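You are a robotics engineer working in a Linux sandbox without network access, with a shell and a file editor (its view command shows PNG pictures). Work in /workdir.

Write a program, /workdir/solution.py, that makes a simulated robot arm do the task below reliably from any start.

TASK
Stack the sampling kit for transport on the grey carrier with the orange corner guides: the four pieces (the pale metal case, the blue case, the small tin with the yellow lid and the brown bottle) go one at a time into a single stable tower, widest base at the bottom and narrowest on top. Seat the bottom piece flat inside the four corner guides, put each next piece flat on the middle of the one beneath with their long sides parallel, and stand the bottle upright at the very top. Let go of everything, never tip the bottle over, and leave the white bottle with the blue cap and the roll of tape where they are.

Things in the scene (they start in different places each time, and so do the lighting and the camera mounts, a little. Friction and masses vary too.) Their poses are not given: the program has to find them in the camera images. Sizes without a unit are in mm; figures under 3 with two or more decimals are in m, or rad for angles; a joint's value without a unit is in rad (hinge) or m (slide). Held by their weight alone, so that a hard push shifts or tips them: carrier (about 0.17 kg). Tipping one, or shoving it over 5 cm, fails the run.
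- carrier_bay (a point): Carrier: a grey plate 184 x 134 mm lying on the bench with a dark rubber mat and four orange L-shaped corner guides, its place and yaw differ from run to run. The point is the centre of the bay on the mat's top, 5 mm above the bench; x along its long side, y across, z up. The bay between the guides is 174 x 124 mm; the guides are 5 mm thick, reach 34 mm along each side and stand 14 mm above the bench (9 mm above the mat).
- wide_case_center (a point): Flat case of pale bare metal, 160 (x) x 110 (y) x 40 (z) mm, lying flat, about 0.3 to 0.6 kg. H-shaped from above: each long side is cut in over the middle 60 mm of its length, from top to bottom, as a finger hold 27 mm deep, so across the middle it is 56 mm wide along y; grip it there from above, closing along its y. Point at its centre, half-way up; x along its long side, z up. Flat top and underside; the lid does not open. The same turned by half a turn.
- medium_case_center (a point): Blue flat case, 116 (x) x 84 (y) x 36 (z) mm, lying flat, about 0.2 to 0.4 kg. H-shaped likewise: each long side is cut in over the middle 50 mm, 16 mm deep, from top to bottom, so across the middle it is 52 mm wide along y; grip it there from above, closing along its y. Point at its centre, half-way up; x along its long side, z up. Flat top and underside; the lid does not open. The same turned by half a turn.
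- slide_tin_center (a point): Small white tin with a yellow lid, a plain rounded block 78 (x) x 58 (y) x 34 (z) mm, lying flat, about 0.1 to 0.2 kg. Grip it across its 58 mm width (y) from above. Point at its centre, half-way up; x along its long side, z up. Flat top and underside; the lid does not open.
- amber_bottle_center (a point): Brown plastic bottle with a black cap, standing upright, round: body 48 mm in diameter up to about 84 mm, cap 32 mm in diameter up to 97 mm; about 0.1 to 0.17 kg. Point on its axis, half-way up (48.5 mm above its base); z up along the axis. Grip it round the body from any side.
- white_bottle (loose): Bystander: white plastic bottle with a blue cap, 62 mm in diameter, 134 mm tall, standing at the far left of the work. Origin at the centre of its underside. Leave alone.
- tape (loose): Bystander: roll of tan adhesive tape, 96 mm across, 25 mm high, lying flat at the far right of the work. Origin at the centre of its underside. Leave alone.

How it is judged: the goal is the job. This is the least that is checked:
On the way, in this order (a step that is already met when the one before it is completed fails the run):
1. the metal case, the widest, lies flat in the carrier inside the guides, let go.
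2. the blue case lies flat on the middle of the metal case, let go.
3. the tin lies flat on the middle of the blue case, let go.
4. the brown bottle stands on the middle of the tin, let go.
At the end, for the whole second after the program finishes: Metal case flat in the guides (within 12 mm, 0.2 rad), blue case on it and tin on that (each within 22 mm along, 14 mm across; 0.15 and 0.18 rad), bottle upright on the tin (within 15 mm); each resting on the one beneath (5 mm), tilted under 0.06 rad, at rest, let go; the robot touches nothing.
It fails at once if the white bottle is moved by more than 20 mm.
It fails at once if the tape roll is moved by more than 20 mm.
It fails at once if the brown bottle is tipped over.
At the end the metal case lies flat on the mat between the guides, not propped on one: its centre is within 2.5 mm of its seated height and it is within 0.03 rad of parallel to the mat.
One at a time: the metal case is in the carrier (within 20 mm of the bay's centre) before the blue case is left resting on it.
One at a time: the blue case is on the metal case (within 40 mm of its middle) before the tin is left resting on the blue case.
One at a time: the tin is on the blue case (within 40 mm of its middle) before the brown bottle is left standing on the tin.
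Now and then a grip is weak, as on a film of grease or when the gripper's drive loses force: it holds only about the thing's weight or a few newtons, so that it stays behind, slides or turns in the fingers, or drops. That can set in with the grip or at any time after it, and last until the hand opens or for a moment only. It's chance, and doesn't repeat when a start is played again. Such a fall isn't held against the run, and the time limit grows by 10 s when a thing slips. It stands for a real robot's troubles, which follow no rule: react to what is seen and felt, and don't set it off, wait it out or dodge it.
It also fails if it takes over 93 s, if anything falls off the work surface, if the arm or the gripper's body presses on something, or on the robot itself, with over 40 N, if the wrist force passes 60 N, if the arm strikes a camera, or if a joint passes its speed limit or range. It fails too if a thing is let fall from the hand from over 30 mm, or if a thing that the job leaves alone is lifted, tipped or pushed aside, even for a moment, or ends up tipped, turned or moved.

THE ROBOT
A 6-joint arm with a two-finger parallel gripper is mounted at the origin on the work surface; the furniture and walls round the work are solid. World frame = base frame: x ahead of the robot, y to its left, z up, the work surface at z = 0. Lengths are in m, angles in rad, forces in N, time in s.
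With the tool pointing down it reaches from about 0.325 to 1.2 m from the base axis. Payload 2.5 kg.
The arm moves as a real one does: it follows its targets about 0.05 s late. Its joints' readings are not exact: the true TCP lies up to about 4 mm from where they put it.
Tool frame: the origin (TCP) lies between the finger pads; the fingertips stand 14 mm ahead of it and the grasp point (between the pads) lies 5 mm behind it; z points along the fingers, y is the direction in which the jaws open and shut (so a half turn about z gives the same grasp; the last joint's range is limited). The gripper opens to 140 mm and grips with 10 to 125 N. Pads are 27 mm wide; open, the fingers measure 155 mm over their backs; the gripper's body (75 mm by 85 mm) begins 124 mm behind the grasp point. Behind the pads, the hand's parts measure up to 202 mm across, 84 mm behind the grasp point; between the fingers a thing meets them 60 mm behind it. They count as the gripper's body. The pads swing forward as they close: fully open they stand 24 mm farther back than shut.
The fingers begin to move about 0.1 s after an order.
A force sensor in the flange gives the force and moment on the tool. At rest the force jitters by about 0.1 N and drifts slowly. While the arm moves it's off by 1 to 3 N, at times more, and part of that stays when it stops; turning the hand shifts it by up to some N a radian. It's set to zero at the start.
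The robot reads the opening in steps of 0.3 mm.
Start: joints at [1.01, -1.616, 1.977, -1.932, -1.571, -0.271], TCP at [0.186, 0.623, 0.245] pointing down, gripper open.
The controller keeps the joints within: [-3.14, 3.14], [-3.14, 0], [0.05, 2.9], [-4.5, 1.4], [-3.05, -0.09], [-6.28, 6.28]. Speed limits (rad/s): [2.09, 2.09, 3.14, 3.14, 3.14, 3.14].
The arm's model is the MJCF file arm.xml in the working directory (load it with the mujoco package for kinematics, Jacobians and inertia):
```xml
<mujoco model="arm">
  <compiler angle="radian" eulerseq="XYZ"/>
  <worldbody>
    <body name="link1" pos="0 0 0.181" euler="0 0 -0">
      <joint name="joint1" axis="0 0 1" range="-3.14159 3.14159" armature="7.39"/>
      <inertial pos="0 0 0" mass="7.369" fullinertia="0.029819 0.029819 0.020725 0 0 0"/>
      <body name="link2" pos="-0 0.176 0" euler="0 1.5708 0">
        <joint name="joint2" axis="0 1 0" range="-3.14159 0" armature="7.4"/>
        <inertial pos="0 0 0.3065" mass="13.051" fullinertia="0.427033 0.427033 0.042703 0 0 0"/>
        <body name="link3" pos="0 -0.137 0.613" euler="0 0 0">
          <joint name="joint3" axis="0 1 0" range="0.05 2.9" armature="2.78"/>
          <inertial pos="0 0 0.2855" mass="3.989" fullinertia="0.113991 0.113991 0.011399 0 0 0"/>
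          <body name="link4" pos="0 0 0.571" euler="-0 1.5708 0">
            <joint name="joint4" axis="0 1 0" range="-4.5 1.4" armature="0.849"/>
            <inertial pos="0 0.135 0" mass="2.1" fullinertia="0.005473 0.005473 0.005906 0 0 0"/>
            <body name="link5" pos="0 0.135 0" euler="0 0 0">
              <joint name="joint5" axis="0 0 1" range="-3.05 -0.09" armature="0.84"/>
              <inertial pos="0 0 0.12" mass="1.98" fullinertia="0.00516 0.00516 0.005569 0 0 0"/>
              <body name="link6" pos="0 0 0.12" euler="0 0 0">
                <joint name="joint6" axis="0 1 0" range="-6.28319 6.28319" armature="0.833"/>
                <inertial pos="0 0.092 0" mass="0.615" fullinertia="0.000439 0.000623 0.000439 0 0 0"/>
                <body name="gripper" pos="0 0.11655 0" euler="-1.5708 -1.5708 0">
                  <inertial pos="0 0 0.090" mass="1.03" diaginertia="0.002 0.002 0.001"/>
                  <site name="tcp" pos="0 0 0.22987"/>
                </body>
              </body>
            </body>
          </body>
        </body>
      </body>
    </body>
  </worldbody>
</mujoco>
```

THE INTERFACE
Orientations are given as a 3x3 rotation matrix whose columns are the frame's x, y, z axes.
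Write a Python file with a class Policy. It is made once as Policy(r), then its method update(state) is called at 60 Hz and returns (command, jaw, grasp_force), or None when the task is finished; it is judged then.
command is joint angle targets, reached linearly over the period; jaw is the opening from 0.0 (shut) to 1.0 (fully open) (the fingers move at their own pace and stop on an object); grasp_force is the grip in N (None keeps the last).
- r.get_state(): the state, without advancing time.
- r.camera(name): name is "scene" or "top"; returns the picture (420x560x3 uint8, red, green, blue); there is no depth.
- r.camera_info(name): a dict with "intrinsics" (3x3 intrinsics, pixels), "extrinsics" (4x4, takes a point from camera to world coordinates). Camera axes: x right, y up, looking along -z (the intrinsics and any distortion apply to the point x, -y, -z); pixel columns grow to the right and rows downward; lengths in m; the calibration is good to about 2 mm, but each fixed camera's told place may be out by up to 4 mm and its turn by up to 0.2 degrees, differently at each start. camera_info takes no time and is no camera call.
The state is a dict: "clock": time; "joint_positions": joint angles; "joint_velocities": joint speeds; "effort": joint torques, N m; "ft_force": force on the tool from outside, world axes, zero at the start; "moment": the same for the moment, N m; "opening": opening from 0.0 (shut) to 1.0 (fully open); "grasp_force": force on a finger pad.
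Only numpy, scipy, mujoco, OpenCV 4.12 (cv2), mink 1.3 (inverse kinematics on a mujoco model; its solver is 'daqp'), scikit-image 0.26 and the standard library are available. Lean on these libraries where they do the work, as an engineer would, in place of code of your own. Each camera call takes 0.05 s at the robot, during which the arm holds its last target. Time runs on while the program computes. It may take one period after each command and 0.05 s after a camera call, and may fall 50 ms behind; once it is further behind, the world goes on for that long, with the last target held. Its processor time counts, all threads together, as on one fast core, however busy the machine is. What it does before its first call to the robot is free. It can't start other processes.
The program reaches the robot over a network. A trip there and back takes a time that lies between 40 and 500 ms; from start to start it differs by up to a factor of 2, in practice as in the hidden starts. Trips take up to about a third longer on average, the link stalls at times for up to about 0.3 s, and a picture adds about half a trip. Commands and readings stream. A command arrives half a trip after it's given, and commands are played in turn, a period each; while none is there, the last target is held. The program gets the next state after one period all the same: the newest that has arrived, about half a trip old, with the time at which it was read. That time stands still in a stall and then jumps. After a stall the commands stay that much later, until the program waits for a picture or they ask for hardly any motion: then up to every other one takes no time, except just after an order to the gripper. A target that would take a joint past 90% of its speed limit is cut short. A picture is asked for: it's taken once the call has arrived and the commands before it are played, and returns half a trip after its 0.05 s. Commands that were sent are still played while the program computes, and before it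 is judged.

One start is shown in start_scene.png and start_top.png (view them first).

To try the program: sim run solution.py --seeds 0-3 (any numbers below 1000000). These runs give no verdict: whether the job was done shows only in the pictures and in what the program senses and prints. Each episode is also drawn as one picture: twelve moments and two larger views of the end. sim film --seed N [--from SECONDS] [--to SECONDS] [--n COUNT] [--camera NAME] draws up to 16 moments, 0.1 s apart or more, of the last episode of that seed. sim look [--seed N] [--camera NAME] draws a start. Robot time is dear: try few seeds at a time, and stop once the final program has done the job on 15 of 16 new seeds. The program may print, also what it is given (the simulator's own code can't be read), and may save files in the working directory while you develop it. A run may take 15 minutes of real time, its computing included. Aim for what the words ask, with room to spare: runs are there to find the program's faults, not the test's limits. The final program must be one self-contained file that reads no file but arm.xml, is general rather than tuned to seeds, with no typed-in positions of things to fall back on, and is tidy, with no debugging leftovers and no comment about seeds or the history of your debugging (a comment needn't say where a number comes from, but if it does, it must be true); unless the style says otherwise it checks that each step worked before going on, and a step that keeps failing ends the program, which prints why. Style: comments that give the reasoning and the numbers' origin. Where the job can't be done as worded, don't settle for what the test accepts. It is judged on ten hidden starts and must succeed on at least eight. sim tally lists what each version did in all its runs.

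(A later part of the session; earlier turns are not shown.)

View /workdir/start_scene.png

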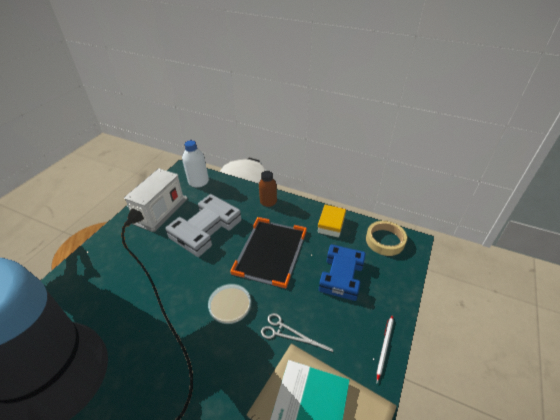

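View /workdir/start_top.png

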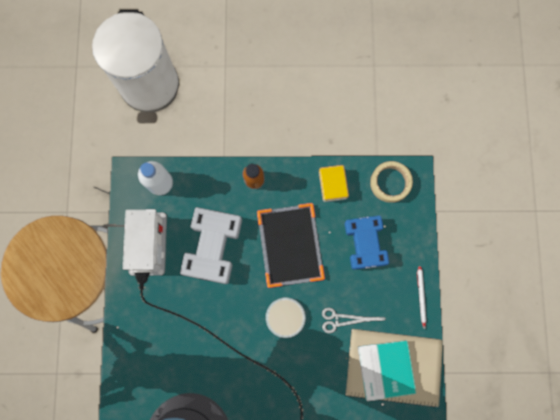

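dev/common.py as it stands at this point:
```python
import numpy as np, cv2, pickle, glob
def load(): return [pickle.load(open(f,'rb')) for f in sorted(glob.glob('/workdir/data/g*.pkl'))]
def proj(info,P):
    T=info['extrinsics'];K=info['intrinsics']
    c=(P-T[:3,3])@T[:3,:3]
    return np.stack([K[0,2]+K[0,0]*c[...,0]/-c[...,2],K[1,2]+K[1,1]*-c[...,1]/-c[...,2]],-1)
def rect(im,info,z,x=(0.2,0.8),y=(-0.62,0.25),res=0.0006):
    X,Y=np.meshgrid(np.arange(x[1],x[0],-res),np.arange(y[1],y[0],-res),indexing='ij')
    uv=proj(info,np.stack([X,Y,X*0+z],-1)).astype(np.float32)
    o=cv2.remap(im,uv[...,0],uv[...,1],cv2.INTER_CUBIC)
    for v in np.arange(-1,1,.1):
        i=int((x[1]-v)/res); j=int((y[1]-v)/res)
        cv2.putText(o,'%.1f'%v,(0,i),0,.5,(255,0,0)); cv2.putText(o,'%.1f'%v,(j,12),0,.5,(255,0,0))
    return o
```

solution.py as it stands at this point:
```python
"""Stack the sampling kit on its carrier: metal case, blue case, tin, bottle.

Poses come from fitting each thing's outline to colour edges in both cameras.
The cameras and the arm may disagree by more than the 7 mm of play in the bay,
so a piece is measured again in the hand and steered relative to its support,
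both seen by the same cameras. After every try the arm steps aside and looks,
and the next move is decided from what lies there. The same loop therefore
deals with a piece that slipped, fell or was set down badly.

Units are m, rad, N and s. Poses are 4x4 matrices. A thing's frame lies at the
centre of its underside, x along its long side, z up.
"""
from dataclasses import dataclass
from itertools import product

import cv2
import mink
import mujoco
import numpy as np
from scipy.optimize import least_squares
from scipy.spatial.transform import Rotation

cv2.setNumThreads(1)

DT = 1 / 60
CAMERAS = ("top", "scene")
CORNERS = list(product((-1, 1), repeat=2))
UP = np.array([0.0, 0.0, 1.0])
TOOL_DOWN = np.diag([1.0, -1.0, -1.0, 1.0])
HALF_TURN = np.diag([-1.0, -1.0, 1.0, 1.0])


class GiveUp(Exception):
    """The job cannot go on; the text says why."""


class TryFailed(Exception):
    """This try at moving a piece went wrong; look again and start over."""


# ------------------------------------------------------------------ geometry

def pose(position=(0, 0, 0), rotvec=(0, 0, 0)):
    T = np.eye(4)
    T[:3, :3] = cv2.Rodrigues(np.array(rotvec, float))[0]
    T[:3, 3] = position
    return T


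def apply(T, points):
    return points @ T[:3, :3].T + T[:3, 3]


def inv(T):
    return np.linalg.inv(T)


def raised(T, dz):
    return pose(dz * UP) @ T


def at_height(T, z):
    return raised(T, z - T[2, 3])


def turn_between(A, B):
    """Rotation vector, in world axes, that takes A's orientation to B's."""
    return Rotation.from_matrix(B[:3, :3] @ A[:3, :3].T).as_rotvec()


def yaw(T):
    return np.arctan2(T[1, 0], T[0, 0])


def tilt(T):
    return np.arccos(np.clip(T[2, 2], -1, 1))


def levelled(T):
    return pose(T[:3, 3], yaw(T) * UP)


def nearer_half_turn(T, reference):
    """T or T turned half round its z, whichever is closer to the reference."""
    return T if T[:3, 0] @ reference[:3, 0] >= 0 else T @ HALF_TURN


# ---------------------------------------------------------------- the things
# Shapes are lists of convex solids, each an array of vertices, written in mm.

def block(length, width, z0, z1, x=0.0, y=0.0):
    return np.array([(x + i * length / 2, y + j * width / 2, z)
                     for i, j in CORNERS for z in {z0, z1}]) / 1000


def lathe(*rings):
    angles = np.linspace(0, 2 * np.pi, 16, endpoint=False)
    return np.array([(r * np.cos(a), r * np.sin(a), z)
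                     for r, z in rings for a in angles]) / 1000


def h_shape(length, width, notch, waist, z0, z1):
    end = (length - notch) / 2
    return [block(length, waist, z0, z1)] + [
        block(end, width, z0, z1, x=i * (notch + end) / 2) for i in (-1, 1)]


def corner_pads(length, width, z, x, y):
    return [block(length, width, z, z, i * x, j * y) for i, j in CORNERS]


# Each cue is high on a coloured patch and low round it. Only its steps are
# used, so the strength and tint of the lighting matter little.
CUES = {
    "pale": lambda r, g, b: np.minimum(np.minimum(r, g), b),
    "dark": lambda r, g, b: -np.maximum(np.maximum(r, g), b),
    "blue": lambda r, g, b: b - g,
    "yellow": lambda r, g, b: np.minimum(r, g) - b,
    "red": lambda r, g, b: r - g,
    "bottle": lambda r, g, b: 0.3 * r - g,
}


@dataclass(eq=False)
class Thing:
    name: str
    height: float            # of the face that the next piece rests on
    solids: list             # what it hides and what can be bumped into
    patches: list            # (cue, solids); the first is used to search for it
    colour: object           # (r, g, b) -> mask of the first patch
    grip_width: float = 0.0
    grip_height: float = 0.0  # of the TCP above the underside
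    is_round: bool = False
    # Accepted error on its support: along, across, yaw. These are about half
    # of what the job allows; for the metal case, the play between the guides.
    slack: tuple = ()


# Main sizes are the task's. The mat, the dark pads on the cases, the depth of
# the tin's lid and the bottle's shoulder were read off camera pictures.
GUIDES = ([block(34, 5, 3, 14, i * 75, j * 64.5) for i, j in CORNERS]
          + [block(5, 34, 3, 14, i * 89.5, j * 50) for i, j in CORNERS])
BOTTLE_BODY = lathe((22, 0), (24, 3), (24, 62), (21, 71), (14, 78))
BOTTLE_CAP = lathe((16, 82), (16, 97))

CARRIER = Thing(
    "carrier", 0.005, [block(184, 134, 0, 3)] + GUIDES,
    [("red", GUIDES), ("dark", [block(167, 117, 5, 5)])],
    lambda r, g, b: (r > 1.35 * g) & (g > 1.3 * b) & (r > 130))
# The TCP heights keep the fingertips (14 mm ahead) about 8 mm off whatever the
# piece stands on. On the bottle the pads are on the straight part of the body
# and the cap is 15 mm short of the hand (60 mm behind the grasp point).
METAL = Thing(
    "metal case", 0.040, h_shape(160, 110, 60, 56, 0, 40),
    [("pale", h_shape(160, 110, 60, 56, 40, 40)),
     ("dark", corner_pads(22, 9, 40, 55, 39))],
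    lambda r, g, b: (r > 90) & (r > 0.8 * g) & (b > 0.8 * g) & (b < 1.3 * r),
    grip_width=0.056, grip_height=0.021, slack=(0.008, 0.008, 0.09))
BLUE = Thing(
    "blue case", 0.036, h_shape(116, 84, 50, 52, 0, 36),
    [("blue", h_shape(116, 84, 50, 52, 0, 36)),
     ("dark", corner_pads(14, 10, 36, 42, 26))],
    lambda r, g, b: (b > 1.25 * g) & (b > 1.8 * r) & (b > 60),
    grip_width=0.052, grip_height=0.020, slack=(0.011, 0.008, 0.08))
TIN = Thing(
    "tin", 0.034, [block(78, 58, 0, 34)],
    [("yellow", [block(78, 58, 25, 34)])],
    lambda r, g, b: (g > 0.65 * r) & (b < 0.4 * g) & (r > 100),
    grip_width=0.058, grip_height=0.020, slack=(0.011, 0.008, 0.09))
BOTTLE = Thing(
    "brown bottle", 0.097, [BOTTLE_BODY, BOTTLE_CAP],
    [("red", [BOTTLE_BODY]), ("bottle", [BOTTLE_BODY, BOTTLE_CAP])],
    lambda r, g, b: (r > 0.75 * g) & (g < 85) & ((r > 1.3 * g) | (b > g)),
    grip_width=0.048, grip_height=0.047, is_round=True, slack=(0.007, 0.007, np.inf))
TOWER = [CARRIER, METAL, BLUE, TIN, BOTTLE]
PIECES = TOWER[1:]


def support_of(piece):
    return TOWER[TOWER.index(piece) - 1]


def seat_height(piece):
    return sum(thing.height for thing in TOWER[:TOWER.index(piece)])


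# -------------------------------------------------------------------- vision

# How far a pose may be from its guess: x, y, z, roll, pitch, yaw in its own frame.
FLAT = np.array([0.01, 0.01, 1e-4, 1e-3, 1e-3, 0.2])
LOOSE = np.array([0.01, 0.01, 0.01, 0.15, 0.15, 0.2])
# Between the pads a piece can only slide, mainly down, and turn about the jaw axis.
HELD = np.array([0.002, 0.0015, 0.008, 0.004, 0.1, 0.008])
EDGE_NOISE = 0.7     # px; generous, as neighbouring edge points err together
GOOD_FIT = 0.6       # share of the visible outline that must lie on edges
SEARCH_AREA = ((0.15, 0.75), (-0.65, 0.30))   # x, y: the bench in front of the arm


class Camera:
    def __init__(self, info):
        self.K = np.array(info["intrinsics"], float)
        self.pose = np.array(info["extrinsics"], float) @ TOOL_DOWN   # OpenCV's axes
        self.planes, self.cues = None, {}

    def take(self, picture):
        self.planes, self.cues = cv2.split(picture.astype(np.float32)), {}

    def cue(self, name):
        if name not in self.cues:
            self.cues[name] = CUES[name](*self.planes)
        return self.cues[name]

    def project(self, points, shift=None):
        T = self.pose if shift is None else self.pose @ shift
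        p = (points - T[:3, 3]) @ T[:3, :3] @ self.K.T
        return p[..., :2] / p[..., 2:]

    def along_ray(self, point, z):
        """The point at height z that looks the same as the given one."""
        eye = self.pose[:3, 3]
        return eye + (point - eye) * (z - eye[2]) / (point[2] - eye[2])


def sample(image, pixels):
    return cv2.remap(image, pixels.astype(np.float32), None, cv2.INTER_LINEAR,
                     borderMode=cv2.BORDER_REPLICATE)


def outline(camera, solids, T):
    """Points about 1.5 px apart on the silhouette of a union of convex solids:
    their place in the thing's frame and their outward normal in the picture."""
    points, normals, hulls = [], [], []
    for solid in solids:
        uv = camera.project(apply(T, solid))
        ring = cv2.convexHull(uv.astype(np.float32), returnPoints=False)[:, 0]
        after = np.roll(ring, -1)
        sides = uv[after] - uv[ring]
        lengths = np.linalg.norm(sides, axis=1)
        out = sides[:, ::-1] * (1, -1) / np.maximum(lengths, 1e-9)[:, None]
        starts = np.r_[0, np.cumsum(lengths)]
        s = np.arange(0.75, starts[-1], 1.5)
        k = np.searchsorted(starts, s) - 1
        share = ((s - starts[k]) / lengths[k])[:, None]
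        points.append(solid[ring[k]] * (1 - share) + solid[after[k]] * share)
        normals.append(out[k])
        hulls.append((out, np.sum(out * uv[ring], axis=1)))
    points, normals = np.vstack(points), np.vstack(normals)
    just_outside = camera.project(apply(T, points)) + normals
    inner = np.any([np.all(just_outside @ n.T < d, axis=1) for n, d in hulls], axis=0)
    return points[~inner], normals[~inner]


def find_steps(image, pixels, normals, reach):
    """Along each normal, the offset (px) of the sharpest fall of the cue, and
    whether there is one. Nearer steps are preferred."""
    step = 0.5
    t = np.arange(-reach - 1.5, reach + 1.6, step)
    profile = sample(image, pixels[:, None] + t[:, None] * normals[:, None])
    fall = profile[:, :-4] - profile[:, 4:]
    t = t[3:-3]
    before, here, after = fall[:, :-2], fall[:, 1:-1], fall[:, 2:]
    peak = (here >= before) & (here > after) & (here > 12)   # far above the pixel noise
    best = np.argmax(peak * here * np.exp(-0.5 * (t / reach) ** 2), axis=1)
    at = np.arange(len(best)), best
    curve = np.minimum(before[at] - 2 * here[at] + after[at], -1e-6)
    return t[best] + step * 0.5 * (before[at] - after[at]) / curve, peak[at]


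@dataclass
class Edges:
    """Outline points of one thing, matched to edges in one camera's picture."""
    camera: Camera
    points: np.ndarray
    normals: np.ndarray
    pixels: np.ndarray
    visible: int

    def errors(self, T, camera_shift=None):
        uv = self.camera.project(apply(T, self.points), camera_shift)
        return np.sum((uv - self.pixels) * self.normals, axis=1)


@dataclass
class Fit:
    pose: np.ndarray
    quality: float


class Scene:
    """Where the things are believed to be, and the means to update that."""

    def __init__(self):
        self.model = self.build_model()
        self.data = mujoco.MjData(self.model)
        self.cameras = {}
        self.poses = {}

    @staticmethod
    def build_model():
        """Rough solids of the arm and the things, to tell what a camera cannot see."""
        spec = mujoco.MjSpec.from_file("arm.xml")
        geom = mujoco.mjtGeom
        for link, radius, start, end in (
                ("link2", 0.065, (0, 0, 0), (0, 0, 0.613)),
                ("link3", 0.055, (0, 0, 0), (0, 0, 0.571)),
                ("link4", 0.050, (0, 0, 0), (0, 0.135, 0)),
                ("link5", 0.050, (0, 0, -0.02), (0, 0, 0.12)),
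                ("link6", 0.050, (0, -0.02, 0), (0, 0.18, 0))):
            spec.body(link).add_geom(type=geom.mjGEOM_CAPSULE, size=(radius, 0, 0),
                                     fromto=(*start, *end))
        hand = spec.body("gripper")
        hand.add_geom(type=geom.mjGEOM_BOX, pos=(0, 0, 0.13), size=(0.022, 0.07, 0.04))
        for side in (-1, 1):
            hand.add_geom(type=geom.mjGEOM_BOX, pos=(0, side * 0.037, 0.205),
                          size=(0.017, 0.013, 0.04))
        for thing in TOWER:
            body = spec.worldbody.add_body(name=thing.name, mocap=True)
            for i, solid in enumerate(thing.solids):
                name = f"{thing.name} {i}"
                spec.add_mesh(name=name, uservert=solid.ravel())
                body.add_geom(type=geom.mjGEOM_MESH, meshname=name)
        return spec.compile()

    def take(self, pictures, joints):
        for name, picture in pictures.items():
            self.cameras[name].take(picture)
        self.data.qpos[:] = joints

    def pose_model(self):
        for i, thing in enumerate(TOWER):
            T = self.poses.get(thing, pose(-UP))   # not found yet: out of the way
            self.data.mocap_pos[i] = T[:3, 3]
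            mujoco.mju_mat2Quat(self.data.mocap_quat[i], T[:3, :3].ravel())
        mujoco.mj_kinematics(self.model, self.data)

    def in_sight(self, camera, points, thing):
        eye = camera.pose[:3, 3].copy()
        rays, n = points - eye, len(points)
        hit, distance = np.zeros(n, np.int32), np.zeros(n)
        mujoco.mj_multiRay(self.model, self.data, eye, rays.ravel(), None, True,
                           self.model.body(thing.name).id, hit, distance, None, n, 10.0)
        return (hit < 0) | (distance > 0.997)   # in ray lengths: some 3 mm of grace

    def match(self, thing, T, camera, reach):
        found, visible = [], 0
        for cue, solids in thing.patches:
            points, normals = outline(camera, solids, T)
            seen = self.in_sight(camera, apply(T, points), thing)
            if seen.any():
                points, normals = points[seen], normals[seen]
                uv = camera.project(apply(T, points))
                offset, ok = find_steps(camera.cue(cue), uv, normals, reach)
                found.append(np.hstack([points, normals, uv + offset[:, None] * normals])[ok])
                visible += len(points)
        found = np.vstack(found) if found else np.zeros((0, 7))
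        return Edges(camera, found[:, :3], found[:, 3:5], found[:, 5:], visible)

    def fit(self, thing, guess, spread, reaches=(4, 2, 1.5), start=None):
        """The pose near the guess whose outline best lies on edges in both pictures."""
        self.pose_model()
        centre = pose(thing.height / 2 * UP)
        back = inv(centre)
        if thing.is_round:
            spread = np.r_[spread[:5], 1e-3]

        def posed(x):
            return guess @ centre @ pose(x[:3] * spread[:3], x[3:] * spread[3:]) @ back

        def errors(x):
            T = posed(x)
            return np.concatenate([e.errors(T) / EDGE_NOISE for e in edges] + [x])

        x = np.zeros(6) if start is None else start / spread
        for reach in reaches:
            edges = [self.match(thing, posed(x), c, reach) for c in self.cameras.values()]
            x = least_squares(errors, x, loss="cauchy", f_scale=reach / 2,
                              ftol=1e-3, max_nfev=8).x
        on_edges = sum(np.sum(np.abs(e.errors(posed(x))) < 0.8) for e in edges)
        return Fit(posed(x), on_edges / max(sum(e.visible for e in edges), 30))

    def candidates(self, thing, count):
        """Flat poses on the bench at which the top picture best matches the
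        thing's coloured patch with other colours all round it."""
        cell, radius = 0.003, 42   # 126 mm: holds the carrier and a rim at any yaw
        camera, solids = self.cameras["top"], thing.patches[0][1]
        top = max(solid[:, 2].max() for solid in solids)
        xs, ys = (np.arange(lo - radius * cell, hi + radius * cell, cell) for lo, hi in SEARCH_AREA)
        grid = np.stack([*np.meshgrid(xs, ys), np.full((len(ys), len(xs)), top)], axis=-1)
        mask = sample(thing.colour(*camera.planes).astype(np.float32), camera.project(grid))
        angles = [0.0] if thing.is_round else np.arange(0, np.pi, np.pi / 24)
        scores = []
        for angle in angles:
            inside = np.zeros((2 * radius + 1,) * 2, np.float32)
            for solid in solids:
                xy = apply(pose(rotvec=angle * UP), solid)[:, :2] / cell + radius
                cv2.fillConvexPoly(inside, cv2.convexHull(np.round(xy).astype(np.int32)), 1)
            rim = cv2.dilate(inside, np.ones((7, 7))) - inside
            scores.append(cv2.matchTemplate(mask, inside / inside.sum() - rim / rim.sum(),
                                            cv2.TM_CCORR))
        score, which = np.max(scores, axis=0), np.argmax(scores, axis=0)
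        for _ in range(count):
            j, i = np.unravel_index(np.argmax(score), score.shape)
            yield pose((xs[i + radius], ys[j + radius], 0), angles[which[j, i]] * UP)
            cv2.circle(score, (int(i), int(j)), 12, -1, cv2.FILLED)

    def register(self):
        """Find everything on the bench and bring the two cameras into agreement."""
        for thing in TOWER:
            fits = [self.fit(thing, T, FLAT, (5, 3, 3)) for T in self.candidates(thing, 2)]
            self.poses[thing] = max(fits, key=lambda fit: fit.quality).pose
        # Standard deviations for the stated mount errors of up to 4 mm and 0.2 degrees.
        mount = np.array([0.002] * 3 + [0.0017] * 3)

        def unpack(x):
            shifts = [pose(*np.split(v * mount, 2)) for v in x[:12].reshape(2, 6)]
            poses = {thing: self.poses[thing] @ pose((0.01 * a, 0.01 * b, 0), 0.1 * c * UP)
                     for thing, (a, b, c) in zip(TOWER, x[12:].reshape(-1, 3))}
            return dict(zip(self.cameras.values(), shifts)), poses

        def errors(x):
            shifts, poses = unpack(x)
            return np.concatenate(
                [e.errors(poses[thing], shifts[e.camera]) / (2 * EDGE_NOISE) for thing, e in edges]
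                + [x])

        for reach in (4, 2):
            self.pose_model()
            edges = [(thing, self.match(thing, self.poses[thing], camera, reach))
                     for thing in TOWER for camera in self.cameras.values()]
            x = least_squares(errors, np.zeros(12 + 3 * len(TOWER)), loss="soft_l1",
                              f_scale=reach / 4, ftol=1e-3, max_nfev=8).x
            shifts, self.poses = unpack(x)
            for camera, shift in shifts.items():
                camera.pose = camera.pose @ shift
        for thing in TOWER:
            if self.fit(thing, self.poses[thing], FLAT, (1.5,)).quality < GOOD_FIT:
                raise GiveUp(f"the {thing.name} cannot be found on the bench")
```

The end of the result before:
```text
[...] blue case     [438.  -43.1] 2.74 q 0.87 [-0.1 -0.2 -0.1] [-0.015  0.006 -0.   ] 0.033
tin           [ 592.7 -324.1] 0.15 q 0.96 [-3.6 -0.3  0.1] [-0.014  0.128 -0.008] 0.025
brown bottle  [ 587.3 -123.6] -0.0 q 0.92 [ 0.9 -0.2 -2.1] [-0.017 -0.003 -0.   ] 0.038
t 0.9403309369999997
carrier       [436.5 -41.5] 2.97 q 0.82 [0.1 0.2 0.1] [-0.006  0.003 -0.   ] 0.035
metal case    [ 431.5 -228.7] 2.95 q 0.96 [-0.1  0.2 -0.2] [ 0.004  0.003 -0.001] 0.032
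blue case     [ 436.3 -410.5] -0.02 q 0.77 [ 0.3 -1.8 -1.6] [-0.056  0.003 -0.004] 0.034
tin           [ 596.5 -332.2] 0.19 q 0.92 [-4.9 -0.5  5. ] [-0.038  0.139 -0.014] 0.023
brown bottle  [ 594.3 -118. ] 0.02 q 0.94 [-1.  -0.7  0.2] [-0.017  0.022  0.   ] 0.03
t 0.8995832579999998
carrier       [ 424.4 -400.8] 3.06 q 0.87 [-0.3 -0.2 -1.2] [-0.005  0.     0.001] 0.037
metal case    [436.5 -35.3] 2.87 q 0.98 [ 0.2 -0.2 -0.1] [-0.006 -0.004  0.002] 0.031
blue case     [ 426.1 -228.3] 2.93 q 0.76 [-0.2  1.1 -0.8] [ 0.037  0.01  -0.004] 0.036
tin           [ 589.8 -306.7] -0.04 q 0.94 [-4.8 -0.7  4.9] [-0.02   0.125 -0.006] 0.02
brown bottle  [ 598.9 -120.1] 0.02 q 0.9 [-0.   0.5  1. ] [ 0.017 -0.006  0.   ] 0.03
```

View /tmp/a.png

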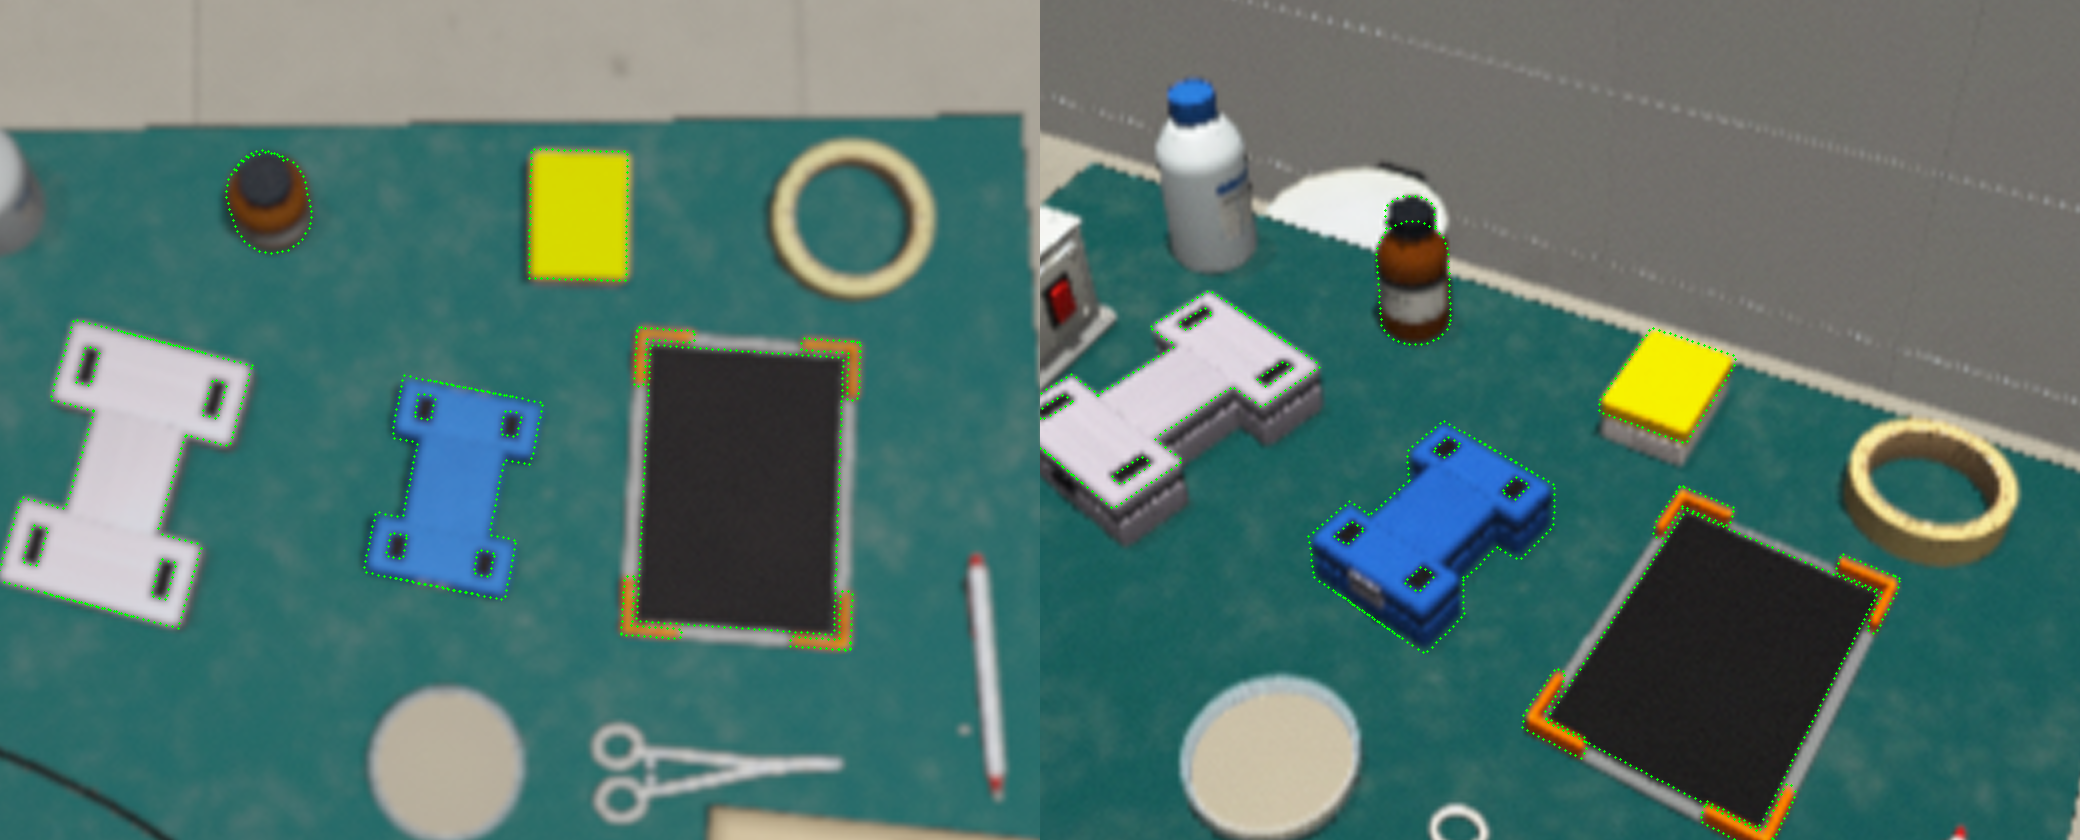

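```bash
cd /workdir; cat > dev/tv2.py <<'E'
import sys,time;sys.path[:0]=['dev','.']
from common import load
from solution import *
SC=[]
for d in load():
    sc=Scene(); sc.cameras={c:Camera(d[c+'_info']) for c in CAMERAS}
    sc.take({c:d[c][0] for c in CAMERAS},d['state']['joint_positions']); sc.register(); SC.append(sc)
CUES['warm']=lambda r,g,b:r
CUES['b']=lambda r,g,b:b-r
CUES['bn']=lambda r,g,b:150*(b-g)/(b+g+20)
def ev(th,label):
    out=[]
    for sc in SC:
      for only in (0,1):
        T=sc.poses[th]; T=nearer_half_turn(T,np.eye(4)); cams=sc.cameras
        T=sc.fit(th,T,FLAT).pose
        if only: sc.cameras={'scene':cams['scene']}
        f=sc.fit(th,T,HELD if only else LOOSE); sc.cameras=cams; D=inv(T)@f.pose
        out.append([f.quality,D[2,3]*1000,*turn_between(np.eye(4),D)[:2]])
    o=np.array(out); print(label,'both',o[::2].mean(0).round(3),o[::2].std(0).round(3),'scene',o[1::2].mean(0).round(3),o[1::2].std(0).round(3))
np.set_printoptions(suppress=True,linewidth=200)
def rb(l,w,z0,z1,c=3): return np.vstack([block(l,w-2*c,z0,z1),block(l-2*c,w,z0,z1)])
for z in (25,28,31,34):
    TIN.patches=[('yellow',[block(78,58,z,34)])]; ev(TIN,f'tin {z}')
    TIN.patches=[('yellow',[rb(78,58,z,33,2)])]; ev(TIN,f'tin rb {z}')
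    TIN.patches=[('yellow',[rb(78,58,z,33,2)]),('warm',[rb(77,57,1,33,2)])]; ev(TIN,f'tin rb+body {z}')
pads=BLUE.patches[1]
for cue in ('blue','bn','b'):
  for z0,z1 in ((0,36),(2,35),(36,36)):
    BLUE.patches=[(cue,h_shape(115,83,50,51,z0,z1)),pads]; ev(BLUE,f'blue {cue} {z0}')
ev(METAL,'metal');ev(BOTTLE,'bottle')
E
OMP_NUM_THREADS=1 python dev/tv2.py
```

```text
tin 25 both [ 0.942  2.097 -0.026  0.112] [0.026 2.524 0.016 0.041] scene [ 0.922 -3.74  -0.     0.1  ] [0.114 7.834 0.001 0.045]
tin rb 25 both [ 0.959  3.106 -0.019  0.116] [0.024 2.158 0.019 0.004] scene [ 0.952  0.377 -0.     0.094] [0.078 1.733 0.001 0.044]
tin rb+body 25 both [ 0.885  0.827 -0.003  0.071] [0.018 2.034 0.027 0.03 ] scene [ 0.903 -2.327  0.     0.078] [0.05  4.406 0.001 0.045]
tin 28 both [ 0.976  1.133 -0.023  0.085] [0.019 2.193 0.019 0.005] scene [ 0.962 -0.485 -0.     0.086] [0.048 1.641 0.001 0.004]
tin rb 28 both [ 0.98   1.55  -0.013  0.073] [0.014 2.21  0.018 0.004] scene [ 0.976  0.103 -0.     0.073] [0.027 1.535 0.001 0.004]
tin rb+body 28 both [ 0.91   0.381 -0.001  0.054] [0.029 2.074 0.019 0.009] scene [ 0.948 -1.638  0.     0.063] [0.037 2.218 0.001 0.005]
tin 31 both [ 0.986 -0.448 -0.006  0.046] [0.009 2.125 0.018 0.004] scene [ 0.971 -0.952 -0.     0.047] [0.028 1.456 0.001 0.004]
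tin rb 31 both [ 0.994  0.062 -0.001  0.035] [0.003 2.187 0.017 0.004] scene [ 0.991 -0.321 -0.     0.035] [0.02  1.417 0.    0.004]
tin rb+body 31 both [0.91  0.851 0.003 0.009] [0.037 0.766 0.014 0.022] scene [ 0.941 -2.208  0.001  0.025] [0.043 2.443 0.001 0.007]
tin 34 both [ 0.988 -0.332  0.006  0.009] [0.007 0.74  0.025 0.004] scene [ 0.965 -0.077  0.     0.011] [0.056 0.38  0.001 0.005]
tin rb 34 both [0.997 0.138 0.003 0.023] [0.004 0.67  0.018 0.004] scene [ 0.997 -0.036  0.     0.022] [0.007 0.392 0.    0.004]
tin rb+body 34 both [ 0.887  1.081  0.003 -0.018] [0.043 1.441 0.015 0.033] scene [ 0.931 -4.489  0.001  0.004] [0.044 3.227 0.001 0.012]
blue blue 0 both [ 0.896 -0.016 -0.01   0.003] [0.036 0.664 0.022 0.006] scene [  0.944 -13.173  -0.     -0.012] [0.014 4.172 0.    0.004]
blue blue 2 both [ 0.95   0.103 -0.008 -0.003] [0.011 0.445 0.017 0.006] scene [ 0.951 -4.622 -0.    -0.008] [0.011 3.437 0.    0.006]
blue blue 36 both [ 0.882 -0.269  0.01  -0.007] [0.05  0.303 0.01  0.005] scene [ 0.932  0.933  0.002 -0.004] [0.023 0.608 0.003 0.006]
blue bn 0 both [ 0.922  0.135 -0.012  0.011] [0.043 0.353 0.014 0.005] scene [  0.975 -10.182  -0.001  -0.01 ] [0.011 3.873 0.001 0.005]
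blue bn 2 both [ 0.957  0.059 -0.005  0.002] [0.031 0.393 0.007 0.007] scene [ 0.97  -2.1   -0.    -0.007] [0.014 3.01  0.001 0.005]
blue bn 36 both [ 0.689 -0.381 -0.003 -0.015] [0.029 0.984 0.008 0.01 ] scene [ 0.644  2.179 -0.    -0.01 ] [0.02  3.902 0.001 0.007]
blue b 0 both [ 0.719 -0.754  0.006 -0.021] [0.029 1.045 0.053 0.015] scene [  0.756 -24.083   0.     -0.022] [ 0.088 10.791  0.     0.014]
blue b 2 both [ 0.776 -0.587  0.009 -0.016] [0.056 0.591 0.03  0.011] scene [  0.773 -14.319   0.     -0.015] [ 0.085 10.722  0.001  0.014]
blue b 36 both [ 0.966 -0.333  0.008 -0.003] [0.006 0.223 0.009 0.004] scene [ 0.942 -0.042  0.002 -0.005] [0.022 0.703 0.003 0.002]
metal both [ 0.959 -0.062 -0.006 -0.001] [0.017 0.109 0.007 0.003] scene [ 0.915 -2.49  -0.001 -0.005] [0.031 2.343 0.001 0.007]
bottle both [ 0.916 -0.182 -0.003 -0.   ] [0.018 1.546 0.013 0.01 ] scene [ 0.866 -0.351  0.006 -0.017] [0.023 0.99  0.012 0.014]
```

```bash
cd /workdir; python - <<'E'
s=open('solution.py').read()
s=s.replace('"blue": lambda r, g, b: b - g,','"blue": lambda r, g, b: b - r,')
s=s.replace('[("blue", h_shape(116, 84, 50, 52, 0, 36)),','[("blue", h_shape(115, 83, 50, 51, 36, 36)),')
s=s.replace('[("yellow", [block(78, 58, 25, 34)])]','[("yellow", [block(78, 58, 34, 34)])]')
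s=s.replace('''# Main sizes are the task's. The mat, the dark pads on the cases, the depth of
# the tin's lid and the bottle's shoulder were read off camera pictures.''','''# Main sizes are the task's. The mat, the dark pads on the cases, the blue
# case's bevel and the bottle's shoulder were read off camera pictures. Only the
# top faces of the flat pieces are fitted: their sides are shaded unevenly.''')
s+='''
    def search(self, thing):
        """Find a thing that is not where it was: it may lie on another, or lean on one."""
        top, best = self.cameras["top"], Fit(None, 0.0)
        heights = sorted({0.0, 0.02, BLUE.height, *map(seat_height, PIECES[1:])})
        for T in self.candidates(thing, 3):
            fits = []
            for z in heights:
                lid = top.along_ray(T[:3, 3] + thing.height * UP, z + thing.height)
                guess = pose(lid - thing.height * UP, yaw(T) * UP)
                fits.append(self.fit(thing, guess, 2 * LOOSE, (7, 4)))
            rough = max(fits, key=lambda fit: fit.quality).pose
            best = max(best, self.fit(thing, rough, LOOSE), key=lambda fit: fit.quality)
            if best.quality > 0.8:
                break
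        return best

    def survey(self, moved):
        """Update every pose, starting with the thing most likely to have moved."""
        for thing in sorted(TOWER, key=lambda thing: thing is not moved):
            fit = self.fit(thing, self.poses[thing], LOOSE)
            if fit.quality < 0.7:
                fit = max(fit, self.search(thing), key=lambda fit: fit.quality)
            if fit.quality < GOOD_FIT:
                raise GiveUp(f"the {thing.name} is nowhere to be seen the right way up")
            self.poses[thing] = self.settled(thing, fit)

    def settled(self, thing, fit):
        """A level pose on the bench or on the support, if one explains the pictures
        as well as the free fit: it has three unknowns fewer and is more exact."""
        for z in {0.0, 0.0 if thing is CARRIER else seat_height(thing)}:
            if abs(fit.pose[2, 3] - z) < 0.006 and tilt(fit.pose) < 0.1:
                flat = self.fit(thing, at_height(levelled(fit.pose), z), FLAT, (3, 1.5))
                if flat.quality > fit.quality - 0.1:
                    return at_height(levelled(flat.pose), z)
        return fit.pose

    def seat(self, piece, near):
        """The pose at which the piece belongs, with the yaw closest to the given pose's."""
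        T = at_height(levelled(self.poses[support_of(piece)]), seat_height(piece))
        return pose(T[:3, 3], yaw(near) * UP) if piece.is_round else nearer_half_turn(T, near)

    def seat_error(self, piece):
        """The piece's pose relative to where it belongs."""
        T = self.poses[piece]
        return inv(self.seat(piece, T)) @ T

    def is_seated(self, piece, leeway=1.0):
        E = self.seat_error(piece)
        off = np.abs([E[0, 3], E[1, 3], yaw(E)])
        return (np.all(off < leeway * np.array(piece.slack))
                and abs(E[2, 3]) < 0.002 * leeway and tilt(E) < 0.025 * leeway)

    def height_to_clear(self, piece, T):
        """Top of the tallest thing under or close to the piece and the fingers at T."""
        size = np.ptp(np.vstack(piece.solids), axis=0)[:2]
        size = np.maximum(size, (0, piece.grip_width + 0.05)) + 0.03   # fingers; 15 mm all round
        own = (tuple(1000 * T[:2, 3]), tuple(1000 * size), np.degrees(yaw(T)))
        tops = [0.0]
        for thing in TOWER:
            if thing is not piece:
                points = apply(self.poses[thing], np.vstack(thing.solids))
                other = cv2.minAreaRect(1000 * points[:, :2].astype(np.float32))
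                if cv2.rotatedRectangleIntersection(own, other)[0] != cv2.INTERSECT_NONE:
                    tops.append(points[:, 2].max())
        return max(tops)


# ----------------------------------------------------------------------- arm

FULL_OPENING = 0.140
GRIP_FORCE = 40.0       # holds 0.6 kg several times over at a friction of 0.4
# Peak speed and acceleration of the TCP. FAST keeps joint 1 under 80 % of its
# limit at the nearest reach used; CARRY is gentle on what is held.
FAST, CARRY, NEAR = (0.65, 2.0), (0.30, 0.8), (0.15, 0.6)
TURN_SPEED = 1.5
TOUCH = 4.0             # N; above the force sensor's error in slow motion
BUMP = 15.0             # N; above a piece's weight plus that error in fast motion


class Arm:
    """Cartesian motion. Its generators yield one command per control period."""

    def __init__(self, state):
        self.configuration = mink.Configuration(mujoco.MjModel.from_xml_path("arm.xml"))
        self.probe = mujoco.MjData(self.configuration.model)
        self.task = mink.FrameTask("tcp", "site", position_cost=1.0, orientation_cost=0.5)
        self.state = state
        self.configuration.update(np.array(state["joint_positions"]))
        self.target = self.measured()
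        self.jaw = FULL_OPENING
        self.holding = None

    def measured(self):
        self.probe.qpos[:] = self.state["joint_positions"]
        mujoco.mj_kinematics(self.configuration.model, self.probe)
        T = pose(self.probe.site("tcp").xpos)
        T[:3, :3] = self.probe.site("tcp").xmat.reshape(3, 3)
        return T

    def opening(self):
        return self.state["opening"] * FULL_OPENING

    def force(self):
        return np.array(self.state["ft_force"])

    def command(self, target=None):
        if target is not None:
            self.target = target
            self.task.set_target(mink.SE3.from_matrix(target))
            for _ in range(2):
                velocity = mink.solve_ik(self.configuration, [self.task], DT, "daqp", 1e-8)
                self.configuration.integrate_inplace(velocity, DT)
        return self.configuration.q, self.jaw / FULL_OPENING, GRIP_FORCE

    def wait(self, seconds):
        for _ in range(round(seconds / DT)):
            yield self.command()

    def wait_until(self, done, timeout):
        for _ in range(round(timeout / DT)):
            if done():
                return True
            yield self.command()
        return False

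    def settle(self):
        """Commands and readings are both late: wait until the arm is seen to have arrived."""
        def arrived():
            return (np.abs(self.state["joint_positions"] - self.configuration.q).max() < 0.002
                    and np.abs(self.state["joint_velocities"]).max() < 0.015)
        yield from self.wait_until(arrived, 2.0)

    def move(self, legs, overlap=0.0, check=None):
        """Go through legs of (pose, pace). A leg may begin before the last has
        ended, by the given share of the shorter one, which rounds the corner."""
        start = last = self.target
        plan, end, previous = [], 0.0, 0.0
        for T, (speed, acceleration) in legs:
            shift, turn = T[:3, 3] - last[:3, 3], turn_between(last, T)
            length = max(np.linalg.norm(shift), np.linalg.norm(turn) * speed / TURN_SPEED, 1e-6)
            # The speed rises along half a cosine wave, holds, and falls likewise.
            speed = min(speed, np.sqrt(2 / np.pi * acceleration * length))
            ramp = np.pi / 2 * speed / acceleration
            duration = length / speed + ramp
            begin = end - overlap * min(previous, duration)
            plan.append((begin, duration, ramp, shift, turn))
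            last, end, previous = T, begin + duration, duration

        def covered(t, duration, ramp):
            def ramped(t):
                u = np.clip(t, 0, ramp)
                return (u - ramp / np.pi * np.sin(np.pi * u / ramp)) / 2 + max(t - ramp, 0)
            return (ramped(t) - ramped(t - duration + ramp)) / (duration - ramp)

        for t in np.arange(DT, end + DT, DT):
            T = start.copy()
            for begin, duration, ramp, shift, turn in plan:
                share = covered(t - begin, duration, ramp)
                T[:3, 3] += share * shift
                T[:3, :3] = pose(rotvec=share * turn)[:3, :3] @ T[:3, :3]
            if check:
                check()
            yield self.command(T)

    def touch_down(self, expected, beyond=0.005):
        """Lower until something takes the load, which should be after the expected
        distance. Returns how far the hand went, or None if it met nothing."""
        forces = []
        for _ in range(6):
            forces.append(self.force()[2])
            yield self.command()
        rest, top, z0 = np.mean(forces), self.target, self.measured()[2, 3]
        ordered = 0.0
        for _ in range(round((4 + expected / 0.01) / DT)):
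            gone = z0 - self.measured()[2, 3]
            if self.force()[2] - rest > TOUCH:
                # Take back what was ordered during the delay, so as not to press on.
                yield self.command(raised(top, -gone))
                return gone
            if gone > expected + beyond:
                break
            # Orders never run further ahead of the arm than 0.2 s of travel, which
            # bounds the push at contact however late the link is.
            speed = np.clip(4 * (expected - 0.003 - ordered), 0.006, 0.04)
            if ordered - gone < 0.2 * speed:
                ordered += speed * DT
            yield self.command(raised(top, -ordered))
        return None

    def close(self):
        """Shut the fingers and wait until they have stopped. Returns the opening."""
        self.jaw, start, history = 0.0, self.opening(), {}

        def stopped():
            now = self.state["clock"]
            history[now] = self.opening()
            earlier = [gap for t, gap in history.items() if t <= now - 0.15]
            return (earlier and abs(earlier[-1] - self.opening()) < 0.0005
                    and (self.opening() < start - 0.002 or self.state["grasp_force"] > 5))
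        yield from self.wait_until(stopped, 3.0)
        return self.opening()

    def open(self, gap):
        self.jaw = gap
        return (yield from self.wait_until(lambda: self.opening() > gap - 0.004, 3.0))


# ---------------------------------------------------------------------- task

# Left of the work and above all that stands there: both cameras see past the arm.
ASIDE = pose((0.40, 0.16, 0.25)) @ TOOL_DOWN
TRAVEL_HEIGHT = 0.18    # of the empty hand; the white bottle is 134 mm tall
LOW_CARRY = 0.032       # of a piece's underside; clears the 25 mm roll of tape
CLEARANCE = 0.013       # over a support or another piece
FINGER_ROOM = 0.030     # opening beyond a piece's width; half of it covers the aiming error
TEST_LIFT = 0.015
MAX_TRIES = 4


class Policy:
    def __init__(self, r):
        self.scene = Scene()
        self.robot = r
        self.scene.cameras = {name: Camera(r.camera_info(name)) for name in CAMERAS}
        self.arm = Arm(r.get_state())
        self.hand_error = np.zeros(3)   # where the cameras see the hand, less where the joints put it
        self.steps = self.run()

    def update(self, state):
        self.arm.state = state
        return next(self.steps, None)

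    def say(self, text):
        print(f"{self.arm.state['clock']:5.1f} s: {text}")

    def look(self):
        self.scene.take({name: self.robot.camera(name) for name in CAMERAS},
                        self.arm.configuration.q)

    def run(self):
        try:
            yield from self.build_tower()
            self.say("done: the tower stands")
        except GiveUp as reason:
            self.say(f"giving up: {reason}")

    def build_tower(self):
        self.look()
        self.scene.register()
        tries = dict.fromkeys(PIECES, 0)
        yield from self.arm.move([(ASIDE, FAST)])
        piece = None
        while piece := self.next_piece(piece):
            tries[piece] += 1
            if tries[piece] > MAX_TRIES:
                raise GiveUp(f"the {piece.name} is not in place after {MAX_TRIES} tries")
            try:
                yield from self.transfer(piece)
            except TryFailed as reason:
                self.say(f"{piece.name}: {reason}")
            yield from self.withdraw(piece)
            self.look()
            self.scene.survey(piece)
            E = self.scene.seat_error(piece)
            self.say(f"{piece.name} is {np.round(1000 * E[:3, 3], 1)} mm from its seat, "
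                     f"turned {yaw(E):.3f} and tilted {tilt(E):.3f} rad")

    def next_piece(self, just_moved):
        """The lowest piece that is out of place. One accepted earlier gets more
        leeway, so that measuring noise does not undo the tower."""
        for piece in PIECES:
            if not self.scene.is_seated(piece, 1.0 if piece is just_moved else 1.5):
                return piece
        return None

    def transfer(self, piece):
        grip = yield from self.pick(piece)
        grip = yield from self.carry(piece, grip)
        yield from self.place(piece, grip)

    def grasp_pose(self, piece):
        T = self.scene.poses[piece]
        if piece.is_round:
            if tilt(T) > 0.3:
                raise GiveUp(f"the {piece.name} is not upright")
            # Fingers to either side as the oblique camera sees it, so it stays in view.
            view = T[:3, 3] - self.scene.cameras["scene"].pose[:3, 3]
            T = self.scene.poses[piece] = pose(T[:3, 3], np.arctan2(view[1], view[0]) * UP)
        T = self.scene.poses[piece] = nearer_half_turn(T, ASIDE)
        return pose(-self.hand_error) @ T @ pose(piece.grip_height * UP) @ TOOL_DOWN

    def bump_check(self):
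        rest = self.arm.force()

        def check():
            if np.linalg.norm(self.arm.force() - rest) > BUMP:
                raise TryFailed("bumped into something")
        return check

    def pick(self, piece):
        """Grip the piece and prove the grip. Returns the piece's pose in the hand."""
        arm, scene = self.arm, self.scene
        grasp = self.grasp_pose(piece)
        before = grasp @ pose(-(piece.height - piece.grip_height + 0.03) * UP)
        arm.jaw = piece.grip_width + FINGER_ROOM
        above = at_height(before, max(TRAVEL_HEIGHT, before[2, 3] + 0.03))
        yield from arm.move([(above, FAST), (before, FAST)], overlap=0.5)
        yield from arm.move([(grasp, NEAR)], check=self.bump_check())
        yield from arm.settle()
        gap = yield from arm.close()
        if abs(gap - piece.grip_width) > 0.005:
            raise TryFailed(f"the fingers stopped at {1000 * gap:.0f} mm")

        # The pads have centred the piece, which shows where the hand really is.
        self.look()
        spread = np.array([0.003, 0.006, 0.0005, 0.01, 0.01, 0.03])
        fit = scene.fit(piece, scene.poses[piece], spread, (5, 2, 1.5))
        if fit.quality < GOOD_FIT:
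            raise TryFailed("not seen between the fingers")
        scene.poses[piece] = fit.pose
        grip = inv(arm.measured()) @ fit.pose
        across = grasp[:3, 1] * (1, 1, 0)
        centred = apply(fit.pose, piece.grip_height * UP) - arm.measured()[:3, 3]
        self.hand_error += across * (across @ (centred - self.hand_error))

        yield from arm.move([(raised(grasp, TEST_LIFT), NEAR)])
        yield from arm.settle()
        seen = self.see_in_hand(piece, grip)
        if seen is None or self.has_slipped(piece, grip, seen):
            yield from arm.touch_down(0.0, TEST_LIFT)
            raise TryFailed("slipped on lifting")
        return grip

    def see_in_hand(self, piece, grip):
        self.look()
        hand = self.arm.measured()
        fits = [self.scene.fit(piece, hand @ grip, HELD, start=np.array([0, 0, -drop, 0, 0, 0]))
                for drop in (0.0, 0.012)]
        fit = max(fits, key=lambda fit: fit.quality)
        if fit.quality < GOOD_FIT:
            return None
        self.scene.poses[piece] = fit.pose
        return inv(hand) @ fit.pose

    @staticmethod
    def has_slipped(piece, grip, seen):
        change = inv(grip) @ seen
        return change[2, 3] < -0.005 or tilt(change) > 0.08

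    def carry(self, piece, grip):
        """Bring the piece over its seat, no higher than need be at any point, so
        that it has little way to fall."""
        arm, scene = self.arm, self.scene
        start = levelled(arm.target @ grip)
        hover = raised(scene.seat(piece, start), CLEARANCE + (0.009 if piece is METAL else 0))
        shift, turn = hover[:3, 3] - start[:3, 3], turn_between(start, hover)
        way = [pose(start[:3, 3] + s * shift, yaw(start) * UP + s * turn) for s in np.linspace(0, 1, 21)]
        needs = np.array([max(scene.height_to_clear(piece, T) + CLEARANCE, LOW_CARRY) for T in way])
        low, high = max(needs[0], start[2, 3]), max(needs.max(), start[2, 3])
        if high - low > 0.025:
            climb = way[np.argmax(needs > low) - 1]
            stops = [at_height(start, low), at_height(climb, low), at_height(climb, high)]
        else:
            stops = [at_height(start, high)]
        stops += [at_height(hover, high), hover]
        bump = self.bump_check()

        def check():
            bump()
            if arm.opening() < piece.grip_width - 0.008:
                raise TryFailed("lost on the way")
        yield from arm.move([(T @ inv(grip), CARRY) for T in stops], overlap=0.3, check=check)
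        yield from arm.settle()
        return grip

    def place(self, piece, grip):
        arm, scene = self.arm, self.scene
        for _ in range(3):
            seen = self.see_in_hand(piece, grip)
            if seen is None:
                raise TryFailed("not seen in the hand")
            held = scene.poses[piece]
            seat = scene.seat(piece, held)
            goal = at_height(seat, held[2, 3])
            slipped = self.has_slipped(piece, grip, seen)
            if not slipped:   # the pads hold it level; the measured tilt is noise
                held = levelled(held)
            yield from arm.move([(goal @ inv(held) @ arm.target, NEAR)])
            yield from arm.settle()
            grip = seen
            if not slipped:
                break
        gone = yield from arm.touch_down(held[2, 3] - seat[2, 3])
        self.say(f"touch {gone} expected {held[2, 3] - seat[2, 3]}")
        scene.poses[piece] = seat
        if gone is None:
            raise TryFailed("met nothing to stand on")

    def withdraw(self, piece):
        arm = self.arm
        yield from arm.settle()
        if not (yield from arm.open(piece.grip_width + FINGER_ROOM)):
            raise GiveUp("the fingers do not open")
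        clear = arm.target @ pose(-(piece.height - piece.grip_height + 0.03) * UP)
        high = at_height(clear, max(TRAVEL_HEIGHT, clear[2, 3] + 0.03))
        aside = at_height(ASIDE, max(ASIDE[2, 3], high[2, 3]))
        yield from arm.move([(high, FAST), (aside, FAST)], overlap=0.3)
        yield from arm.settle()
'''
open('solution.py','w').write(s)
E
cat > dev/hook.py <<'E'

import pickle as _pk, time as _t
_P=Policy
class Policy(_P):
    def __init__(s,r):
        super().__init__(r); s.log=[]; s.looks=[]; s.msgs=[]
        s.info={c:r.camera_info(c) for c in CAMERAS}
        f=s.scene.fit
        def fit(th,guess,spread,*a,**k):
            o=f(th,guess,spread,*a,**k)
            s.looks[-1]['fits'].append((th.name,guess,spread,o.pose,o.quality)); return o
        s.scene.fit=fit
    def say(s,t): s.msgs.append((s.arm.state['clock'],t)); super().say(t)
    def look(s):
        super().look()
        s.looks.append(dict(t=s.arm.state['clock'],q=s.arm.configuration.q,fits=[],hand=s.arm.measured(),poses={k.name:v.copy() for k,v in s.scene.poses.items()},
            cam={n:c.pose.copy() for n,c in s.scene.cameras.items()},im={n:np.dstack(c.planes).astype(np.uint8) for n,c in s.scene.cameras.items()}))
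    def dump(s):
        key='%.0f'%(s.info['top']['extrinsics'][0,3]*1e6)
        print('LOG',key); _pk.dump(dict(log=np.array(s.log),looks=s.looks,info=s.info,msgs=s.msgs),open(f'/workdir/data/r{key}.pkl','wb'))
    def update(s,st):
        try: o=super().update(st)
        except Exception:
            s.dump(); raise
        s.log.append(np.r_[st['clock'],s.arm.measured()[:3,3],s.arm.target[:3,3],st['ft_force'],st['moment'],st['opening']*140,st['grasp_force'],s.arm.jaw*1000])
        if o is None: s.dump()
        return o
E
cat > dev/run.sh <<'E'
cd /workdir; cat solution.py dev/hook.py > dev/dbg.py; sim run dev/dbg.py --seeds $1
E
sh dev/run.sh 0
```

```text
seed 0: ran (44.12 s, 0.86 s of it while the program computed)
  peaks (forces smoothed over 0.04 s; joint_speed as a share of its limit): {'wrist_N': 13.72, 'joint_speed': 0.74}
  printed:
     10.5 s: touch 0.02435172486860293 expected 0.020838159532766538
     12.9 s: metal case is [ 1.2  1.2 -5. ] mm from its seat, turned 0.012 and tilted 0.000 rad
     21.0 s: touch None expected 0.021110434485835383
     21.0 s: metal case: met nothing to stand on
     23.4 s: metal case is [-0.1 -1.3 -5. ] mm from its seat, turned 0.011 and tilted 0.000 rad
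     32.4 s: touch 0.02326515573015575 expected 0.020550877537378616
     34.8 s: metal case is [-0.1  1.2 -5. ] mm from its seat, turned 0.017 and tilted 0.000 rad
     39.9 s: metal case: not seen in the hand
     42.4 s: metal case is [ 0.7 -5.6 -5. ] mm from its seat, turned 0.071 and tilted 0.000 rad
     42.4 s: giving up: the metal case is not in place after 4 tries
    LOG 286994
seed 0 drawn, picture: /workdir/pics/film_7_0.png
1 run
```

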